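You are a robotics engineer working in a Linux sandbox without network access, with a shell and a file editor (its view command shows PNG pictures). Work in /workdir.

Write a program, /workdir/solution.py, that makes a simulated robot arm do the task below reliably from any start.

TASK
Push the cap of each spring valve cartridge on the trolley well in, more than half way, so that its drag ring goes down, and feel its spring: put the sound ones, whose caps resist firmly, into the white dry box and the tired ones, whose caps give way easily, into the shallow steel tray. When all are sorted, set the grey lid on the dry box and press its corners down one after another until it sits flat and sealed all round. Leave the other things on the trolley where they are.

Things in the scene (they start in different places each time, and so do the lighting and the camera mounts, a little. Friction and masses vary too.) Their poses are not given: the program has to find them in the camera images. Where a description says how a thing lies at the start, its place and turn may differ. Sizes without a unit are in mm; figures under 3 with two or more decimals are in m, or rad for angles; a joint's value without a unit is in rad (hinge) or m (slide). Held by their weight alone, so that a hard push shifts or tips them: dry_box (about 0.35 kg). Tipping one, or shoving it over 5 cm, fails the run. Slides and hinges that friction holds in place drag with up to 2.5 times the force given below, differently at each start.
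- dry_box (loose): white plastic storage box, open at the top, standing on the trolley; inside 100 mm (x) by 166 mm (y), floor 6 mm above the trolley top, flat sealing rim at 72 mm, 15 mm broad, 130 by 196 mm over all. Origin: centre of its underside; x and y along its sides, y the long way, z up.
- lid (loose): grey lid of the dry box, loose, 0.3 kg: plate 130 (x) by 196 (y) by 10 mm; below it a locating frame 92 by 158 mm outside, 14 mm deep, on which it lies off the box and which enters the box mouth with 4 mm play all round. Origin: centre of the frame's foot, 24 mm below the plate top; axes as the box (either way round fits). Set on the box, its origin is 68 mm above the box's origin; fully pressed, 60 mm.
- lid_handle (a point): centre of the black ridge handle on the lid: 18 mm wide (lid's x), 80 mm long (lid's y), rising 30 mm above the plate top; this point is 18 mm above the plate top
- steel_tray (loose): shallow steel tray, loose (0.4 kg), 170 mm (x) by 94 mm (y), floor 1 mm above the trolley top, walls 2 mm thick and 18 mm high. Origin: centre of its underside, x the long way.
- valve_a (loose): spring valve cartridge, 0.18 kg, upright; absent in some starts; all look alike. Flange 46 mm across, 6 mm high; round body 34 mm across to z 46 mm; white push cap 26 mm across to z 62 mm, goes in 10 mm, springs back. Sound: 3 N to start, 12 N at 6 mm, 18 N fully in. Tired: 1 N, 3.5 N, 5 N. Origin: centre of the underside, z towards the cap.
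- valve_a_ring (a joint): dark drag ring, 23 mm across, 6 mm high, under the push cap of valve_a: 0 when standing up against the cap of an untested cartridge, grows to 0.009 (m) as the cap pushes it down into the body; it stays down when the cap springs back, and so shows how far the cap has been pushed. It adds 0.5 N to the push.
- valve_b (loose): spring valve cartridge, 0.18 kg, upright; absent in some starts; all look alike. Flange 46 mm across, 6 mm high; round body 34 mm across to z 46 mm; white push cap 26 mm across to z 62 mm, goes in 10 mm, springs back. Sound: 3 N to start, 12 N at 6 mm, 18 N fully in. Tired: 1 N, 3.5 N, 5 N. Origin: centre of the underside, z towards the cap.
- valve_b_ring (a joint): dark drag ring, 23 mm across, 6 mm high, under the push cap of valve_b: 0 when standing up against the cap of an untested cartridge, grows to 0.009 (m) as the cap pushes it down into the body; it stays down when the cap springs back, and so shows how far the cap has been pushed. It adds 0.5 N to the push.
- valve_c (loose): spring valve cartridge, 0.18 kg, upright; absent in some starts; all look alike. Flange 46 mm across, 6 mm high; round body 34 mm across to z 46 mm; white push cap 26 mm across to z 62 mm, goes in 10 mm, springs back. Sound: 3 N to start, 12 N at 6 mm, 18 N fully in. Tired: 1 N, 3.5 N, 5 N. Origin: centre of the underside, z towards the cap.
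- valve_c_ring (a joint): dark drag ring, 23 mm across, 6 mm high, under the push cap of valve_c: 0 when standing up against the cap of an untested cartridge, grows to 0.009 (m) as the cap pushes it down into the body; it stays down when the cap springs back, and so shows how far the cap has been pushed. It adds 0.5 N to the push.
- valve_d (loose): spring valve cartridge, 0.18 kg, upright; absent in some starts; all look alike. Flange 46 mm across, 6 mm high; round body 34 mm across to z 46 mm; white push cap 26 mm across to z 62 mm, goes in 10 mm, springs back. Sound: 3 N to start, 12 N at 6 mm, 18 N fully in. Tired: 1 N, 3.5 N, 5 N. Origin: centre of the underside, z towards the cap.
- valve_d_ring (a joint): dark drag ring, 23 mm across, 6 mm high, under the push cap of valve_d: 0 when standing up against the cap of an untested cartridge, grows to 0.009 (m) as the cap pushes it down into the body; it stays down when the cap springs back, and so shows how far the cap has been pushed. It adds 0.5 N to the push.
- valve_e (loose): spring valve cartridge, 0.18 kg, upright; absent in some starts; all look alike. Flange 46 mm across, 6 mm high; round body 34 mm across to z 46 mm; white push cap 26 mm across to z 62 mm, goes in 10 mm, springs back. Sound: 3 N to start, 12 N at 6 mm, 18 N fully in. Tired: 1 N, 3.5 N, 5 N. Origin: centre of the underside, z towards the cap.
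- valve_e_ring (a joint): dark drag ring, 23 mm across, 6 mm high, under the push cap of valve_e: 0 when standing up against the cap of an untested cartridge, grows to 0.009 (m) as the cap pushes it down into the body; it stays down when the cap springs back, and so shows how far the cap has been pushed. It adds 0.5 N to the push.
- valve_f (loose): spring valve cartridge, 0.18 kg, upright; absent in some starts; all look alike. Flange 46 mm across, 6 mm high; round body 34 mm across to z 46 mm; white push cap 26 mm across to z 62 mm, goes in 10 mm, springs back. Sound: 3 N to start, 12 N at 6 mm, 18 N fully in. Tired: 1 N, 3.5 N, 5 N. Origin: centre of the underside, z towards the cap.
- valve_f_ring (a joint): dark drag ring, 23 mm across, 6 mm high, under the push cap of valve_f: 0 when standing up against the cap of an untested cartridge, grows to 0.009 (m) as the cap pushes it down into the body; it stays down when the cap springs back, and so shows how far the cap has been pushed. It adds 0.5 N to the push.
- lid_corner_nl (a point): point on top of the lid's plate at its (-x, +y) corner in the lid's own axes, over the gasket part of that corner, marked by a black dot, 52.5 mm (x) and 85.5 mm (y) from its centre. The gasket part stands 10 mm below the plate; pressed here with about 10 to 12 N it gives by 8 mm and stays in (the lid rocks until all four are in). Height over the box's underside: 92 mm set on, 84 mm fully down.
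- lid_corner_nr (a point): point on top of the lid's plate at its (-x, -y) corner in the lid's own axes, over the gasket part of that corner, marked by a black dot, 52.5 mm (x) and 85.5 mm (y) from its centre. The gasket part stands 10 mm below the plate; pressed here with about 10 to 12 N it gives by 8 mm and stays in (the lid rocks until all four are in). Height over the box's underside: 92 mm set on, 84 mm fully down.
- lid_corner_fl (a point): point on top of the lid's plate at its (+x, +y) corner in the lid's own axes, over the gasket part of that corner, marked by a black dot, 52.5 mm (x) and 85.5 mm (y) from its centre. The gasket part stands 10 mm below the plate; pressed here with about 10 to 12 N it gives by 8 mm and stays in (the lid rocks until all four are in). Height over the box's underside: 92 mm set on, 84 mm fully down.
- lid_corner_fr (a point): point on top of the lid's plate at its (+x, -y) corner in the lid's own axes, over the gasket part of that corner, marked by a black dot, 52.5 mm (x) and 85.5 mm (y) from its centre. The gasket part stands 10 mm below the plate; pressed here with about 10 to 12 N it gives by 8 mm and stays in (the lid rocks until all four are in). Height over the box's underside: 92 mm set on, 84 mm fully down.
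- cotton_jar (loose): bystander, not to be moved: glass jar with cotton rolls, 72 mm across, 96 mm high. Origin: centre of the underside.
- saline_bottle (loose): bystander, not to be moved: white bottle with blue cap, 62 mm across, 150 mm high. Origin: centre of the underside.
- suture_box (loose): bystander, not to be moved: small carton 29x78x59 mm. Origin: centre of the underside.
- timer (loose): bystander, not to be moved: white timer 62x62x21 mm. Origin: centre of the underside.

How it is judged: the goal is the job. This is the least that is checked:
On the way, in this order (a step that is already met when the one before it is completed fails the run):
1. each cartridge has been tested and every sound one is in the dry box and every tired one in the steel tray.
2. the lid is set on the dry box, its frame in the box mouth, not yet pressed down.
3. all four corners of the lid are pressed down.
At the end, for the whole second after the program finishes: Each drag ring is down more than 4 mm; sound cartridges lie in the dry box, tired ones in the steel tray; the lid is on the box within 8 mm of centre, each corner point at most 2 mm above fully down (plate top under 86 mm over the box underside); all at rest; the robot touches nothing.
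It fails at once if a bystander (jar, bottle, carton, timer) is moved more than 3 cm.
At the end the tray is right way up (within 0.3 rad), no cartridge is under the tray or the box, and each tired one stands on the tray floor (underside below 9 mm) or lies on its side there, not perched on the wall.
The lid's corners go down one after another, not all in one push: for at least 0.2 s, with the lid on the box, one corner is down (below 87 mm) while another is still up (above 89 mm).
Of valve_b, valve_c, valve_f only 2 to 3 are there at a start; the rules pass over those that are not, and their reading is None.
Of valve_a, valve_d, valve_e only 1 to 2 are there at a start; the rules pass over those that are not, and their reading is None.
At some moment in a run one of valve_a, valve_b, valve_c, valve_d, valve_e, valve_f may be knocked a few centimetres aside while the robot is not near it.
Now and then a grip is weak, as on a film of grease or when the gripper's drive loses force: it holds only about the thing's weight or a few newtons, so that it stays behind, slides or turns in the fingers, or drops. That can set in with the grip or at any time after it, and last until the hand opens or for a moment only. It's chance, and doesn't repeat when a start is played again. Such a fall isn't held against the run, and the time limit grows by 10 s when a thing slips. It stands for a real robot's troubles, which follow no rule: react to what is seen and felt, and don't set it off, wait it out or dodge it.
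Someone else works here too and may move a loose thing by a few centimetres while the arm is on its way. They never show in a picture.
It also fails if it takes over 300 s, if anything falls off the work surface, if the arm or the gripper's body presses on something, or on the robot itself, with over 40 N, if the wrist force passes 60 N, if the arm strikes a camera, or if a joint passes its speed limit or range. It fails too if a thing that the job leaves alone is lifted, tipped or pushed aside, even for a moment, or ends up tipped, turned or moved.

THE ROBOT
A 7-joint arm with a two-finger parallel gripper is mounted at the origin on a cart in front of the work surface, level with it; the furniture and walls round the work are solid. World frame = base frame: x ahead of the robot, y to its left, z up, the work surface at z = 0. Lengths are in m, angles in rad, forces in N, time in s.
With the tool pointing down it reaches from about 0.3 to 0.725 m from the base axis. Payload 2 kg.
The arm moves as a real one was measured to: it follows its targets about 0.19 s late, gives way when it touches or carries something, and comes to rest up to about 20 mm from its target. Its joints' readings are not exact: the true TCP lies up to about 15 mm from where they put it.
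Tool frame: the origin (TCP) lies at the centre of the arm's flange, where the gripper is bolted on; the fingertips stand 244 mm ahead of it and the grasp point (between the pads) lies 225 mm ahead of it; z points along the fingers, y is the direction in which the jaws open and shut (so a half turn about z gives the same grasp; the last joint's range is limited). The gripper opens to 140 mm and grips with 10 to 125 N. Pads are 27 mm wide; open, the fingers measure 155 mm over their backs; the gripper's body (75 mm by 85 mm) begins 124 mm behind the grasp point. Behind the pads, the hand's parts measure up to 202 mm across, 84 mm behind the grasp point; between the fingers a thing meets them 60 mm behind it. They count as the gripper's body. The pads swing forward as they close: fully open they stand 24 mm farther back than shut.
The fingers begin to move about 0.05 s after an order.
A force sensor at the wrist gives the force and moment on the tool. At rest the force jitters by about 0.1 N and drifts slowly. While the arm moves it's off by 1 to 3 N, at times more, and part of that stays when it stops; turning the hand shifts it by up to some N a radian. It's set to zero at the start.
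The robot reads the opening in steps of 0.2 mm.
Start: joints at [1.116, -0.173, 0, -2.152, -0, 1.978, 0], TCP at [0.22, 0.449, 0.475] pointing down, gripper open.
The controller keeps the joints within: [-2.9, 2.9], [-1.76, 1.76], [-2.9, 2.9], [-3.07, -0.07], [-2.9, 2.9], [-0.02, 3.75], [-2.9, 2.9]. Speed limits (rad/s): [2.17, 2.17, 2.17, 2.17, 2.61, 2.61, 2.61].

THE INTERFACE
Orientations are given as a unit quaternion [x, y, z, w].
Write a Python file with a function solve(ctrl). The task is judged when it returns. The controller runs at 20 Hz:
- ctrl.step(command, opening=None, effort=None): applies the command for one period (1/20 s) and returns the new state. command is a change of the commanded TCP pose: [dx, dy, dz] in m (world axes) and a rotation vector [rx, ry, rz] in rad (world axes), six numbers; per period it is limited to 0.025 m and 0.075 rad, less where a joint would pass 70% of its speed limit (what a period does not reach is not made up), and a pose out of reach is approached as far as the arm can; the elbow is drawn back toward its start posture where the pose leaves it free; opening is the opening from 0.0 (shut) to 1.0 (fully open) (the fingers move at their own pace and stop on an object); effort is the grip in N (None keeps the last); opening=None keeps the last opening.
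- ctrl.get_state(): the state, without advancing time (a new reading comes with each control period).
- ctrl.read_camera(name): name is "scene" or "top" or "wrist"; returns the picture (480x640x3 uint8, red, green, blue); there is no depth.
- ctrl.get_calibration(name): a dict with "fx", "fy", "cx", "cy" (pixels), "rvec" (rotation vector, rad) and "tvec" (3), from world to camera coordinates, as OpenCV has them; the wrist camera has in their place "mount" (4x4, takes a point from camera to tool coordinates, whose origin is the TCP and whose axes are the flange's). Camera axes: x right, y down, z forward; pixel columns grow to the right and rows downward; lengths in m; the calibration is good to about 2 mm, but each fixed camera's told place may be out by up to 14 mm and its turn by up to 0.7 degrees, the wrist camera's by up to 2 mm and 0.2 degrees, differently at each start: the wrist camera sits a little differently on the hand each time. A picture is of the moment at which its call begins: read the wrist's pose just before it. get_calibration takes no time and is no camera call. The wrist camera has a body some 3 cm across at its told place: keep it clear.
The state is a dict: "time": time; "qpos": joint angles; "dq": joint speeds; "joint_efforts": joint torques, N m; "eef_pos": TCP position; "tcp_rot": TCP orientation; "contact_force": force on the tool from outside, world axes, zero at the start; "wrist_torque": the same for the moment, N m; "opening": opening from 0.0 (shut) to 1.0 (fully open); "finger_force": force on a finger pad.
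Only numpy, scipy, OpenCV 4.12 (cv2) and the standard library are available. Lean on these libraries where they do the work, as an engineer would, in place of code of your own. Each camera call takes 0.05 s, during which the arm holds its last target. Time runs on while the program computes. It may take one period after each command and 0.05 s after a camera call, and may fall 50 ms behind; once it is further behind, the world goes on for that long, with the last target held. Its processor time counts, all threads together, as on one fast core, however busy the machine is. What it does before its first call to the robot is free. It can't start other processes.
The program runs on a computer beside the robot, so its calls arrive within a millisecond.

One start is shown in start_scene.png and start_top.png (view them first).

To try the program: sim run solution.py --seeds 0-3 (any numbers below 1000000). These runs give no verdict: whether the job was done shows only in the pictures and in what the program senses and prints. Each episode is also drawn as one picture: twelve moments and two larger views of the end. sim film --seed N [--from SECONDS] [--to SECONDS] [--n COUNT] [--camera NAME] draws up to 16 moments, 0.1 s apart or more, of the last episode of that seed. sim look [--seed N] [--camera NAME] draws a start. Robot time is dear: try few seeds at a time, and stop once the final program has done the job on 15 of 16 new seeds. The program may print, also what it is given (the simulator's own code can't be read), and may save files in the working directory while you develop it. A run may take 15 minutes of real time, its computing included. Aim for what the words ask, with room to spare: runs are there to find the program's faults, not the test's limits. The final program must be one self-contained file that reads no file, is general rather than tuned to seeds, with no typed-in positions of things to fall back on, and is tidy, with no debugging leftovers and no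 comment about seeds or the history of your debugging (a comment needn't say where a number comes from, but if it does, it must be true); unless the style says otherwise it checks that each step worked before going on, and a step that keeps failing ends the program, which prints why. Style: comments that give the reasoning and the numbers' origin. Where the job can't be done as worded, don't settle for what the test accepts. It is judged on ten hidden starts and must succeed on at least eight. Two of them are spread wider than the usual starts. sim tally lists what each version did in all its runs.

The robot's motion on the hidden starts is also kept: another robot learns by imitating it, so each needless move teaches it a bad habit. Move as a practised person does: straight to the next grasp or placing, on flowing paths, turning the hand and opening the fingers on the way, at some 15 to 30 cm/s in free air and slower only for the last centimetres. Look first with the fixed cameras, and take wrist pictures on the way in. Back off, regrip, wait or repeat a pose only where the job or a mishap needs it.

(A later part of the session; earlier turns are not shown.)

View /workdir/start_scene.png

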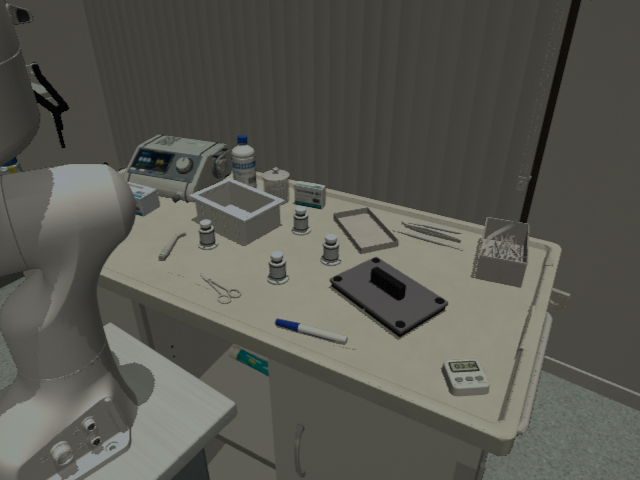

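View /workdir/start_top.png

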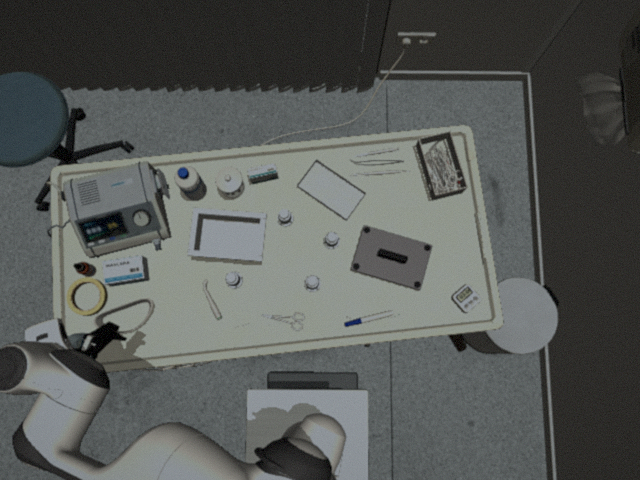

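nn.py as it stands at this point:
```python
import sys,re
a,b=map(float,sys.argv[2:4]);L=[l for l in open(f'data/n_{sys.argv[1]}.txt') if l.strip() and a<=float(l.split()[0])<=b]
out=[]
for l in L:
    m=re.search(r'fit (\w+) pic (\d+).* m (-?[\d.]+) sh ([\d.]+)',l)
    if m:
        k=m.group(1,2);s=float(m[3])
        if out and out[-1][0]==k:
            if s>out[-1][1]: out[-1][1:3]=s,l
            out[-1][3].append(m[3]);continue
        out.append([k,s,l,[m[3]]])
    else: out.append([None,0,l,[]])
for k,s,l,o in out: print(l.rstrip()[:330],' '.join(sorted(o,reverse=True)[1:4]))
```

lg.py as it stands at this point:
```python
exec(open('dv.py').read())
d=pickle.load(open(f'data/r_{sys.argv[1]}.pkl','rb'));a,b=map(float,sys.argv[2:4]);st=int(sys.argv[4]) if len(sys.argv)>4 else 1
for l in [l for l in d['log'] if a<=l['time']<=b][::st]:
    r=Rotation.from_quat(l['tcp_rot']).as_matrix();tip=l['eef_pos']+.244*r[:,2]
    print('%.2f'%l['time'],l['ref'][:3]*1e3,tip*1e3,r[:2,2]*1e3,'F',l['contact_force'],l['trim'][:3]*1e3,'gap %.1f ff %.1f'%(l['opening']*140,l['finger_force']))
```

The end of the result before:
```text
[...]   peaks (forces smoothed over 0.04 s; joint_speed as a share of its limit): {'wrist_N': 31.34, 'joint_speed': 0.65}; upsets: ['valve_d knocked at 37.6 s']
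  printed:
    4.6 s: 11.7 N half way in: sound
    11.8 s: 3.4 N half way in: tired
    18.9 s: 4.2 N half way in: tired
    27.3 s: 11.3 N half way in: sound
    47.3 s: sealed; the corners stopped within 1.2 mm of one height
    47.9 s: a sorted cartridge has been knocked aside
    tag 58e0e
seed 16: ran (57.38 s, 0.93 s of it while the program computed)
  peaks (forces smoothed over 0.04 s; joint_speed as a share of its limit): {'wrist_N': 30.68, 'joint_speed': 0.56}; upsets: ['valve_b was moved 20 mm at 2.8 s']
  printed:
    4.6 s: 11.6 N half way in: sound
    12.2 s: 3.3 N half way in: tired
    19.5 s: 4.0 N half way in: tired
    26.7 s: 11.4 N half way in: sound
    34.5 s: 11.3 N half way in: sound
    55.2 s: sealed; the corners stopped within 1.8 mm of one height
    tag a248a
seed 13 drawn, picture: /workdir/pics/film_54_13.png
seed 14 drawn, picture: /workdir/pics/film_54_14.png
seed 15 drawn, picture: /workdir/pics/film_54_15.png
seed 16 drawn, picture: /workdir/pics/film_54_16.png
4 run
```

```bash
cd /workdir; python3 nn.py b85c9 40.5 53 | cut -c1-130;  python3 lg.py b85c9 41.3 42.4 1 | cut -c1-170; python3 lg.py 5b8d5 32.3 33.2 1 | cut -c1-170; python3 -c "
import cv2,numpy as np
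cv2.imwrite('pics/z.png',np.vstack([np.hstack([cv2.imread(f'pics/film_54_{s}.png')[675:] for s in p]) for p in ((13,14),(15,16))]))"
```

View /workdir/pics/z.png

```text
40.52    fit lid pic 59 wrist [543.2 219.6   3.8] yaw 2.473 [-6.8  1.1] m 0.70 sh 0.64 tip [530.  189.   86.7] 
40.72    fit lid pic 60 wrist [542.8 219.2   4.3] yaw 2.470 [-12.1   1.3] m 0.91 sh 0.66 tip [537.5 208.3  82.7] 
40.72 travel None err [ -5.  -11.1  47.4  10. ] 
41.32 lower False err [ 0.3 -0.7  1.5  1. ] 
41.57 grip gap 16.0 [ -0.4  -0.1 276.3] 
41.57 set_lid_on 
41.77    fit box pic 61 scene [ 552.5 -379.     0. ] yaw 3.052 [-0. -0.] m 0.67 sh 1.00 tip [543.1 218.6  37.2] 0.61
42.27 find_again 
42.57 travel None err [ -3.1  -2.4 -19.2  -1.2] 
43.67    fit lid pic 62 wrist [543.4 216.6   4.9] yaw 2.465 [-22.4   8.7] m 0.92 sh 1.00 tip [546.6 219.4 152.9] 0.92 0.92 0.92
43.98    fit lid pic 63 wrist [543.5 216.6   5. ] yaw 2.465 [-22.9   9. ] m 0.92 sh 1.00 tip [546.1 219.5 153.2] 
43.98 pick_lid 
44.08    fit lid pic 64 wrist [543.5 216.6   4.9] yaw 2.465 [-22.8   9. ] m 0.92 sh 1.00 tip [545.3 219.2 152.3] 
44.08 travel None err [  2.6   2.3 116.4   4.5] 
45.02 lower False err [0.1 0.  3.3 0.2] 
45.27 grip gap 15.7 [ -0.2   0.8 277.2] 
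45.27 set_lid_on 
45.48    fit box pic 65 scene [ 552.5 -379.     0. ] yaw 3.052 [-0. -0.] m 0.67 sh 1.00 tip [543.  217.3  38.5] 0.61
45.77    fit box pic 66 scene [ 552.5 -379.     0. ] yaw 3.052 [-0. -0.] m 0.67 sh 1.00 tip [543.4 215.9  68.9] 0.61
46.08    fit box pic 67 scene [ 552.5 -379.     0. ] yaw 3.052 [-0. -0.] m 0.67 sh 1.00 tip [544.5 216.6 157.9] 0.61
46.38    fit box pic 68 scene [ 552.5 -379.     0. ] yaw 3.052 [-0. -0.] m 0.67 sh 1.00 tip [541.3 213.9 214. ] 0.61
46.67    fit box pic 69 scene [ 552.5 -379.     0. ] yaw 3.052 [-0. -0.] m 0.67 sh 1.00 tip [548.6 167.8 211.8] 0.61
46.98    fit box pic 70 scene [ 552.5 -379.     0. ] yaw 3.052 [-0. -0.] m 0.67 sh 1.00 tip [550.6  78.4 182.3] 0.61
47.27    fit box pic 71 scene [ 552.5 -379.     0. ] yaw 3.051 [-0. -0.] m 0.67 sh 1.00 tip [548.3   3.  164.7] 0.61
47.58    fit box pic 72 scene [ 552.5 -379.     0. ] yaw 3.052 [-0. -0.] m 0.67 sh 1.00 tip [547.4 -79.  162.6] 0.61
47.88    fit box pic 73 scene [ 552.6 -379.3    0. ] yaw 3.054 [-0. -0.] m 0.65 sh 1.00 tip [ 553.4 -158.   157.8] 0.57
48.17    fit lid pic 74 wrist [ 553.  -237.5  127.6] yaw 2.927 [ -9.1 -13.6] m 0.83 sh 0.53 tip [ 553.3 -239.5  161.4] 
48.48    fit lid pic 75 wrist [ 555.5 -311.2  124.8] yaw 3.001 [ -6.3 -11.8] m 0.83 sh 0.53 tip [ 555.9 -313.2  158.6] 
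48.77    fit lid pic 76 wrist [ 560.6 -348.6  113.3] yaw 3.038 [-6.6 -8.8] m 0.85 sh 0.53 tip [ 561.1 -350.6  147. ] 
48.77 travel None err [ -2.3   8.6  35.4 -11.9] 
49.67 lower True err [ 0.   1.1 -1.5  1.9] 
49.83 seal 
50.02    fit lid pic 77 wrist [ 562.8 -356.1   75. ] yaw 3.053 [ -7.5 -10.8] m 0.76 sh 0.65 tip [ 563.6 -358.6  109. ] 
50.33    fit lid pic 78 wrist [ 562.5 -356.7   74.9] yaw 3.052 [ -7.1 -10.2] m 0.78 sh 0.66 tip [ 564.2 -358.5  132.1] 
50.62    fit lid pic 79 wrist [ 562.1 -357.2   75.1] yaw 3.055 [-7.2 -7.9] m 0.80 sh 0.69 tip [ 552.9 -330.5  146.7] 
50.98 travel None err [ 5.1 -5.5 43.   1. ] 
52.02 push [ 518.5 -271.1  101.2 1479.4] 142.6/0.0 138.8/0.0 134.6/-0.0 130.2/-0.3 125.7/-0.4 121.4/-0.7 117.2/-0.4 113.2/0.0 109.
41.32 [542.5 219.3  36. ] [542.8 218.7  36.8] [-0.   0.5] F [ 0.3  0.2 -0.5] [-5.1 -1.3  6.4] gap 44.0 ff 0.0
41.37 [542.5 219.3  36. ] [543.  218.9  35.9] [0.3 0.4] F [ 0.4  0.1 -0.4] [-5.1 -1.2  6.5] gap 44.0 ff 0.0
41.42 [542.5 219.3  36. ] [543.1 219.1  35.7] [0.9 0.2] F [ 0.3  0.4 -0.4] [-5.1 -1.2  6.6] gap 34.0 ff 0.0
41.47 [542.5 219.3  36. ] [543.1 219.2  35.6] [ 1.1 -0.1] F [0.7 0.4 0. ] [-5.2 -1.2  6.6] gap 21.7 ff 0.0
41.52 [542.5 219.3  36. ] [543.  219.6  36.5] [1.6 0.5] F [ 0.7  0.7 -1.5] [-5.2 -1.2  6.7] gap 16.0 ff 50.3
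41.57 [542.5 219.3  36. ] [543.1 219.6  36.7] [2.1 0.2] F [ 0.8  0.3 -2.7] [-5.2 -1.2  6.7] gap 16.0 ff 50.3
41.62 [542.5 219.3  38.6] [542.5 219.1  36.1] [ 1.  -0.8] F [-0.4  1.8  2.1] [-5.2 -1.2  6.6] gap 16.0 ff 50.7
41.67 [542.5 219.3  43.8] [542.6 219.1  36.2] [ 1.3 -1. ] F [ 1.6 -0.1  0. ] [-5.2 -1.2  6.6] gap 16.0 ff 50.8
41.72 [542.5 219.3  51.6] [543.1 218.6  37.2] [ 2.5 -1.4] F [ 0.8  0.6 -3.4] [-5.2 -1.2  6.6] gap 16.0 ff 50.5
41.82 [542.5 219.3  75. ] [542.7 217.6  42.1] [ 0.6 -3.1] F [-0.6  0.4 -1.3] [-5.2 -1.2  6.6] gap 17.8 ff 6.4
41.87 [542.5 219.3  88.5] [543.  217.8  46.9] [ 0.1 -3.1] F [-0.3  1.6 -2.3] [-5.2 -1.2  6.5] gap 17.8 ff 5.8
41.92 [542.5 219.3 102. ] [542.9 218.3  53.8] [-2.3 -3.5] F [-0.7  1.5 -2. ] [-5.2 -1.2  6.5] gap 17.8 ff 5.5
41.97 [542.5 219.3 115.5] [543.4 219.   63.5] [-4.1 -3.6] F [ 0.3  0.9 -2.7] [-5.2 -1.2  6.5] gap 17.8 ff 2.1
42.02 [542.5 219.3 129. ] [544.7 219.5  75.8] [-3.  -3.6] F [ 0.3  0.9 -1.5] [-5.2 -1.2  6.5] gap 2.3 ff 0.0
42.07 [544.7 219.5 129. ] [546.4 219.8  89.8] [-0.3 -3.3] F [ 1.9  0.8 -1.1] [-5.2 -1.2  6.4] gap 0.0 ff 0.0
42.12 [544.7 219.5 129. ] [547.7 219.8 104.7] [ 2.9 -2.6] F [ 0.6  0.8 -0. ] [-5.3 -1.2  6.4] gap 10.0 ff 0.0
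42.17 [544.7 219.5 129. ] [548.7 219.7 118.2] [ 7.4 -1. ] F [0.5 0.5 1.4] [-5.3 -1.2  6.4] gap 22.3 ff 0.0
42.22 [544.7 219.5 129. ] [548.8 219.5 128.4] [11.8  1. ] F [1.3 0.6 2.6] [-5.4 -1.2  6.3] gap 34.9 ff 0.0
42.27 [544.7 219.5 129. ] [548.2 219.2 134.9] [14.5  2.2] F [ 0.4 -0.1  1.9] [-5.4 -1.2  6.2] gap 43.5 ff 0.0
42.32 [544.7 219.5 131.6] [547.4 219.  138.1] [14.8  2.6] F [-0.   0.3  1.9] [-5.4 -1.2  6. ] gap 44.0 ff 0.0
42.37 [544.7 219.5 136.8] [546.5 218.9 138.7] [13.2  2.2] F [0.5 0.3 1.4] [-5.4 -1.1  5.5] gap 44.0 ff 0.0
32.32 [ 537.  -283.6   37.8] [ 536.4 -285.6   36.8] [ -4.5 -10.2] F [ 0.3  0.5 -0.8] [-0.5 -0.5  8.1] gap 34.0 ff 0.0
32.37 [ 537.  -283.6   37.8] [ 536.4 -285.4   36.6] [-4.1 -9. ] F [0.1 0.4 0.4] [-0.5 -0.5  8.2] gap 21.7 ff 0.0
32.42 [ 537.  -283.6   37.8] [ 537.2 -285.    37.3] [-1.8 -7.7] F [ 0.9 -0.4 -1.1] [-0.5 -0.6  8.3] gap 16.0 ff 50.5
32.47 [ 537.  -283.6   37.8] [ 537.2 -284.9   37.3] [-1.1 -6.7] F [ 0.7  0.4 -3.4] [-0.6 -0.6  8.4] gap 16.0 ff 50.5
32.52 [ 537.  -283.6   40.4] [ 537.  -284.6   37. ] [-1.2 -5.2] F [ 0.5  0.  -1.1] [-0.6 -0.6  8.4] gap 16.0 ff 50.7
32.57 [ 537.  -283.6   45.6] [ 537.1 -284.6   37. ] [-0.6 -4.3] F [-0.1  0.2 -3.1] [-0.6 -0.6  8.5] gap 16.0 ff 50.5
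32.62 [ 537.  -283.6   53.4] [ 536.9 -284.4   37.4] [-0.5 -3. ] F [-0.   0.3 -4. ] [-0.6 -0.6  8.5] gap 16.0 ff 50.5
32.72 [ 537.  -283.6   76.8] [ 536.2 -284.3   42.5] [-3.5 -2.7] F [-0.2  1.3 -2.7] [-0.6 -0.6  8.5] gap 17.3 ff 12.2
32.77 [ 537.1 -281.6   90.3] [ 536.6 -284.8   47.7] [-4.3 -4.3] F [-0.9  0.9 -3.2] [-0.6 -0.6  8.5] gap 17.3 ff 10.9
32.82 [ 537.2 -277.7  103.8] [ 536.9 -285.2   55.1] [-6.6 -5.5] F [-0.9  0.  -4.2] [-0.6 -0.6  8.5] gap 17.3 ff 9.2
32.87 [ 537.5 -271.9  116.1] [ 537.4 -285.7   65.2] [-8.9 -7.1] F [-0.9  0.  -3.4] [-0.7 -0.6  8.5] gap 16.6 ff 0.0
32.92 [ 537.9 -264.1  127. ] [ 538.7 -285.4   77.6] [-8.1 -8.1] F [ 0.6 -0.7 -1.7] [-0.7 -0.6  8.4] gap 1.1 ff 0.0
32.97 [ 538.7 -285.4  127. ] [ 540.3 -283.5   91.4] [-4.6 -9.1] F [ 1.4 -1.3 -0.4] [-0.7 -0.6  8.4] gap 0.0 ff 0.0
33.02 [ 538.7 -285.4  127. ] [ 541.4 -279.6  105.2] [ 0.2 -9.4] F [ 0.8  1.3 -0.2] [-0.7 -0.6  8.4] gap 10.0 ff 0.0
33.07 [ 538.7 -285.4  127. ] [ 541.7 -276.3  117.4] [ 5.8 -8.7] F [1.6 2.9 1.7] [-0.8 -0.6  8.4] gap 22.3 ff 0.0
33.12 [ 538.7 -285.4  127. ] [ 541.  -275.8  126.7] [10.5 -8.7] F [0.5 1.4 2.1] [-0.8 -0.6  8.3] gap 34.9 ff 0.0
33.17 [ 538.7 -285.4  127. ] [ 539.2 -277.2  132.6] [12.5 -9.4] F [0.1 0.9 1.7] [-0.8 -0.6  8.2] gap 43.5 ff 0.0
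```

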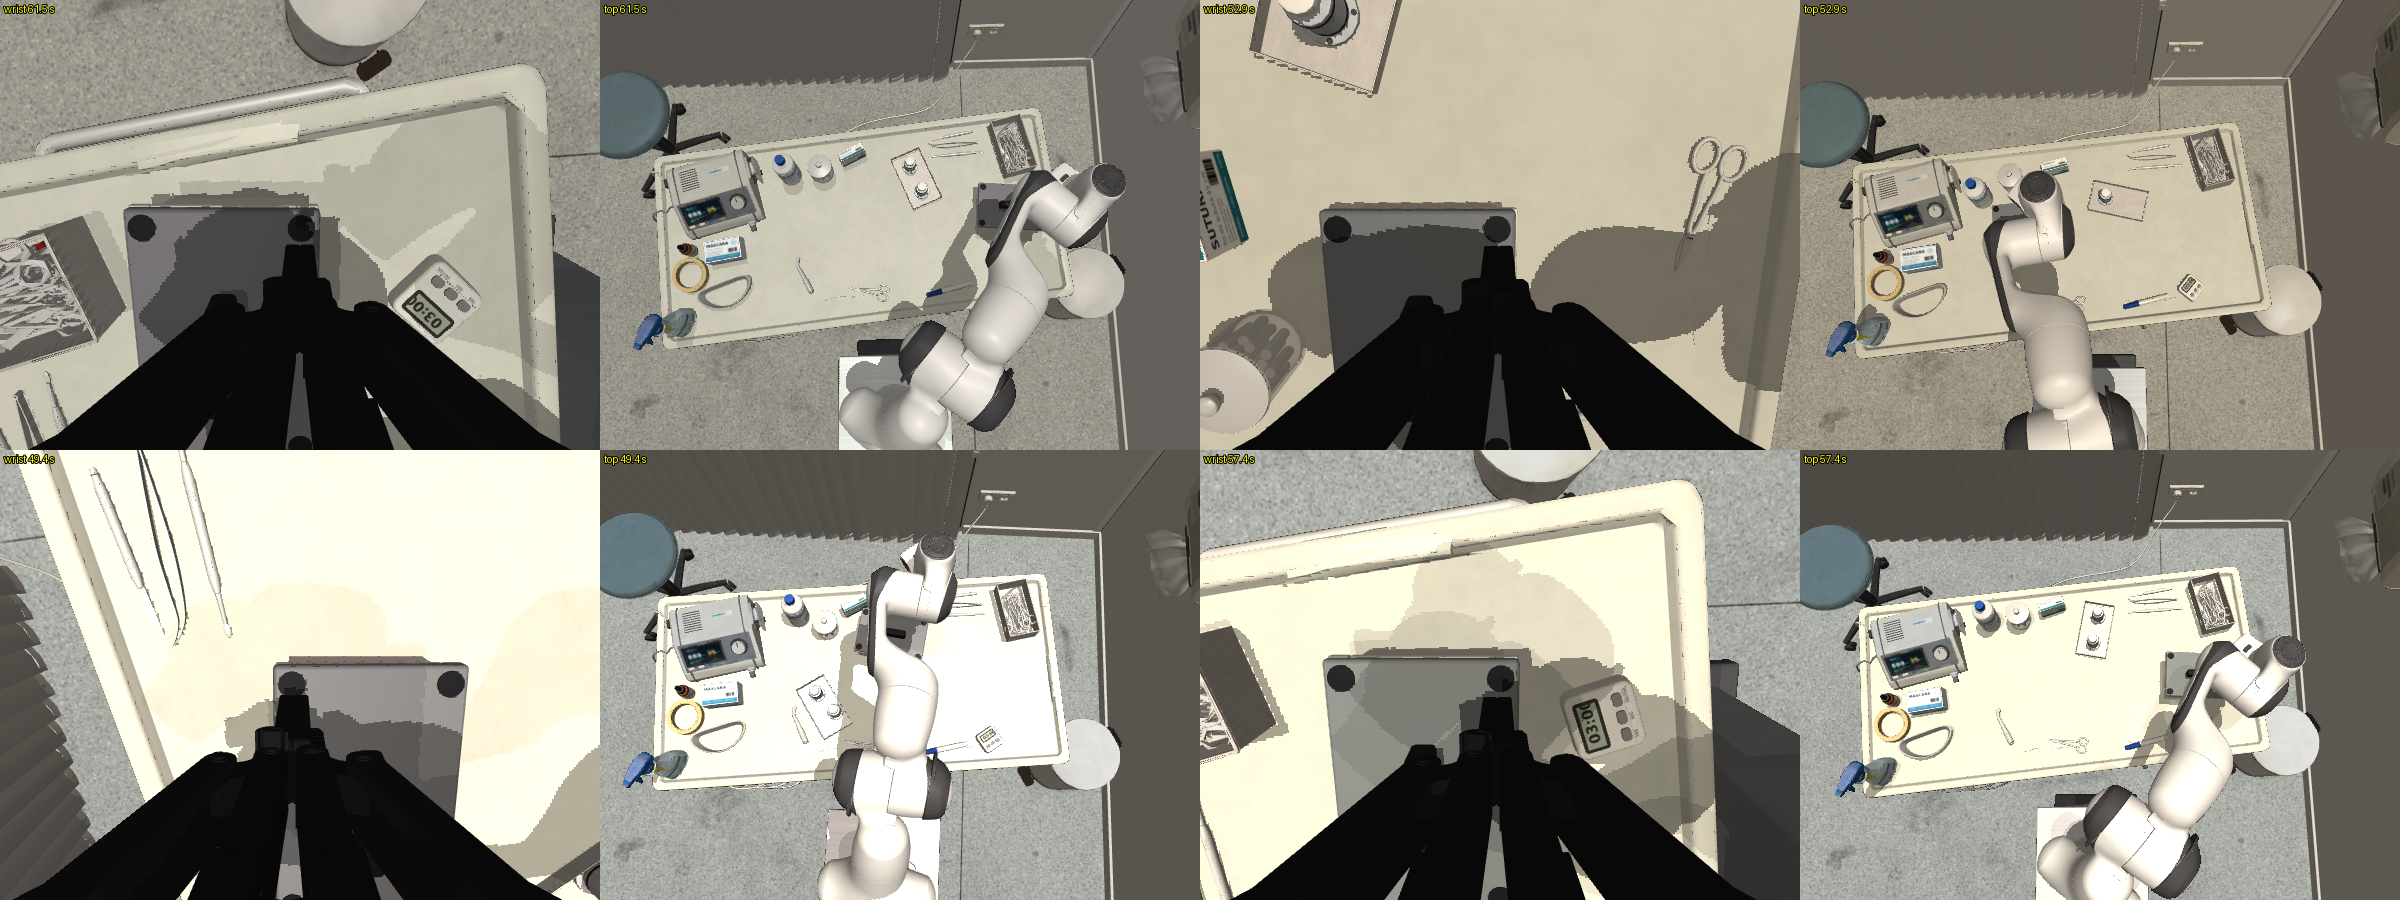

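```bash
cd /workdir; cat > pl.py <<'E'
exec(open('dv.py').read())
d=pickle.load(open(f'data/r_{sys.argv[1]}.pkl','rb'));L=d['log']
t=np.array([s['time'] for s in L]);P=np.array([s['eef_pos']+.244*Rotation.from_quat(s['tcp_rot']).as_matrix()[:,2] for s in L]);v=np.linalg.norm(np.gradient(P,t,axis=0),axis=1)
yaw=np.array([s['ref'][3] for s in L]);g=np.array([s['opening'] for s in L])
im=np.full((900,1900,3),255,'u1');X=t/t[-1]*1880+10
for y,c in((290-v*800,(0,0,0)),(590-P[:,2]*1100,(0,0,255)),(890-g*280,(0,140,0)),(750-(yaw-yaw.mean())*100,(255,0,0))): cv2.polylines(im,[np.c_[X,y].astype(np.int32)],False,c,1,16)
for k in range(0,int(t[-1]),2): cv2.putText(im,str(k),(int(k/t[-1]*1880+10),305),0,.4,(0,0,0))
for s in(0,.1,.2,.3): cv2.line(im,(0,int(290-s*800)),(1900,int(290-s*800)),(200,200,200))
save('z',[im],1)
E
python3 pl.py a248a
```

View /workdir/pics/z.png

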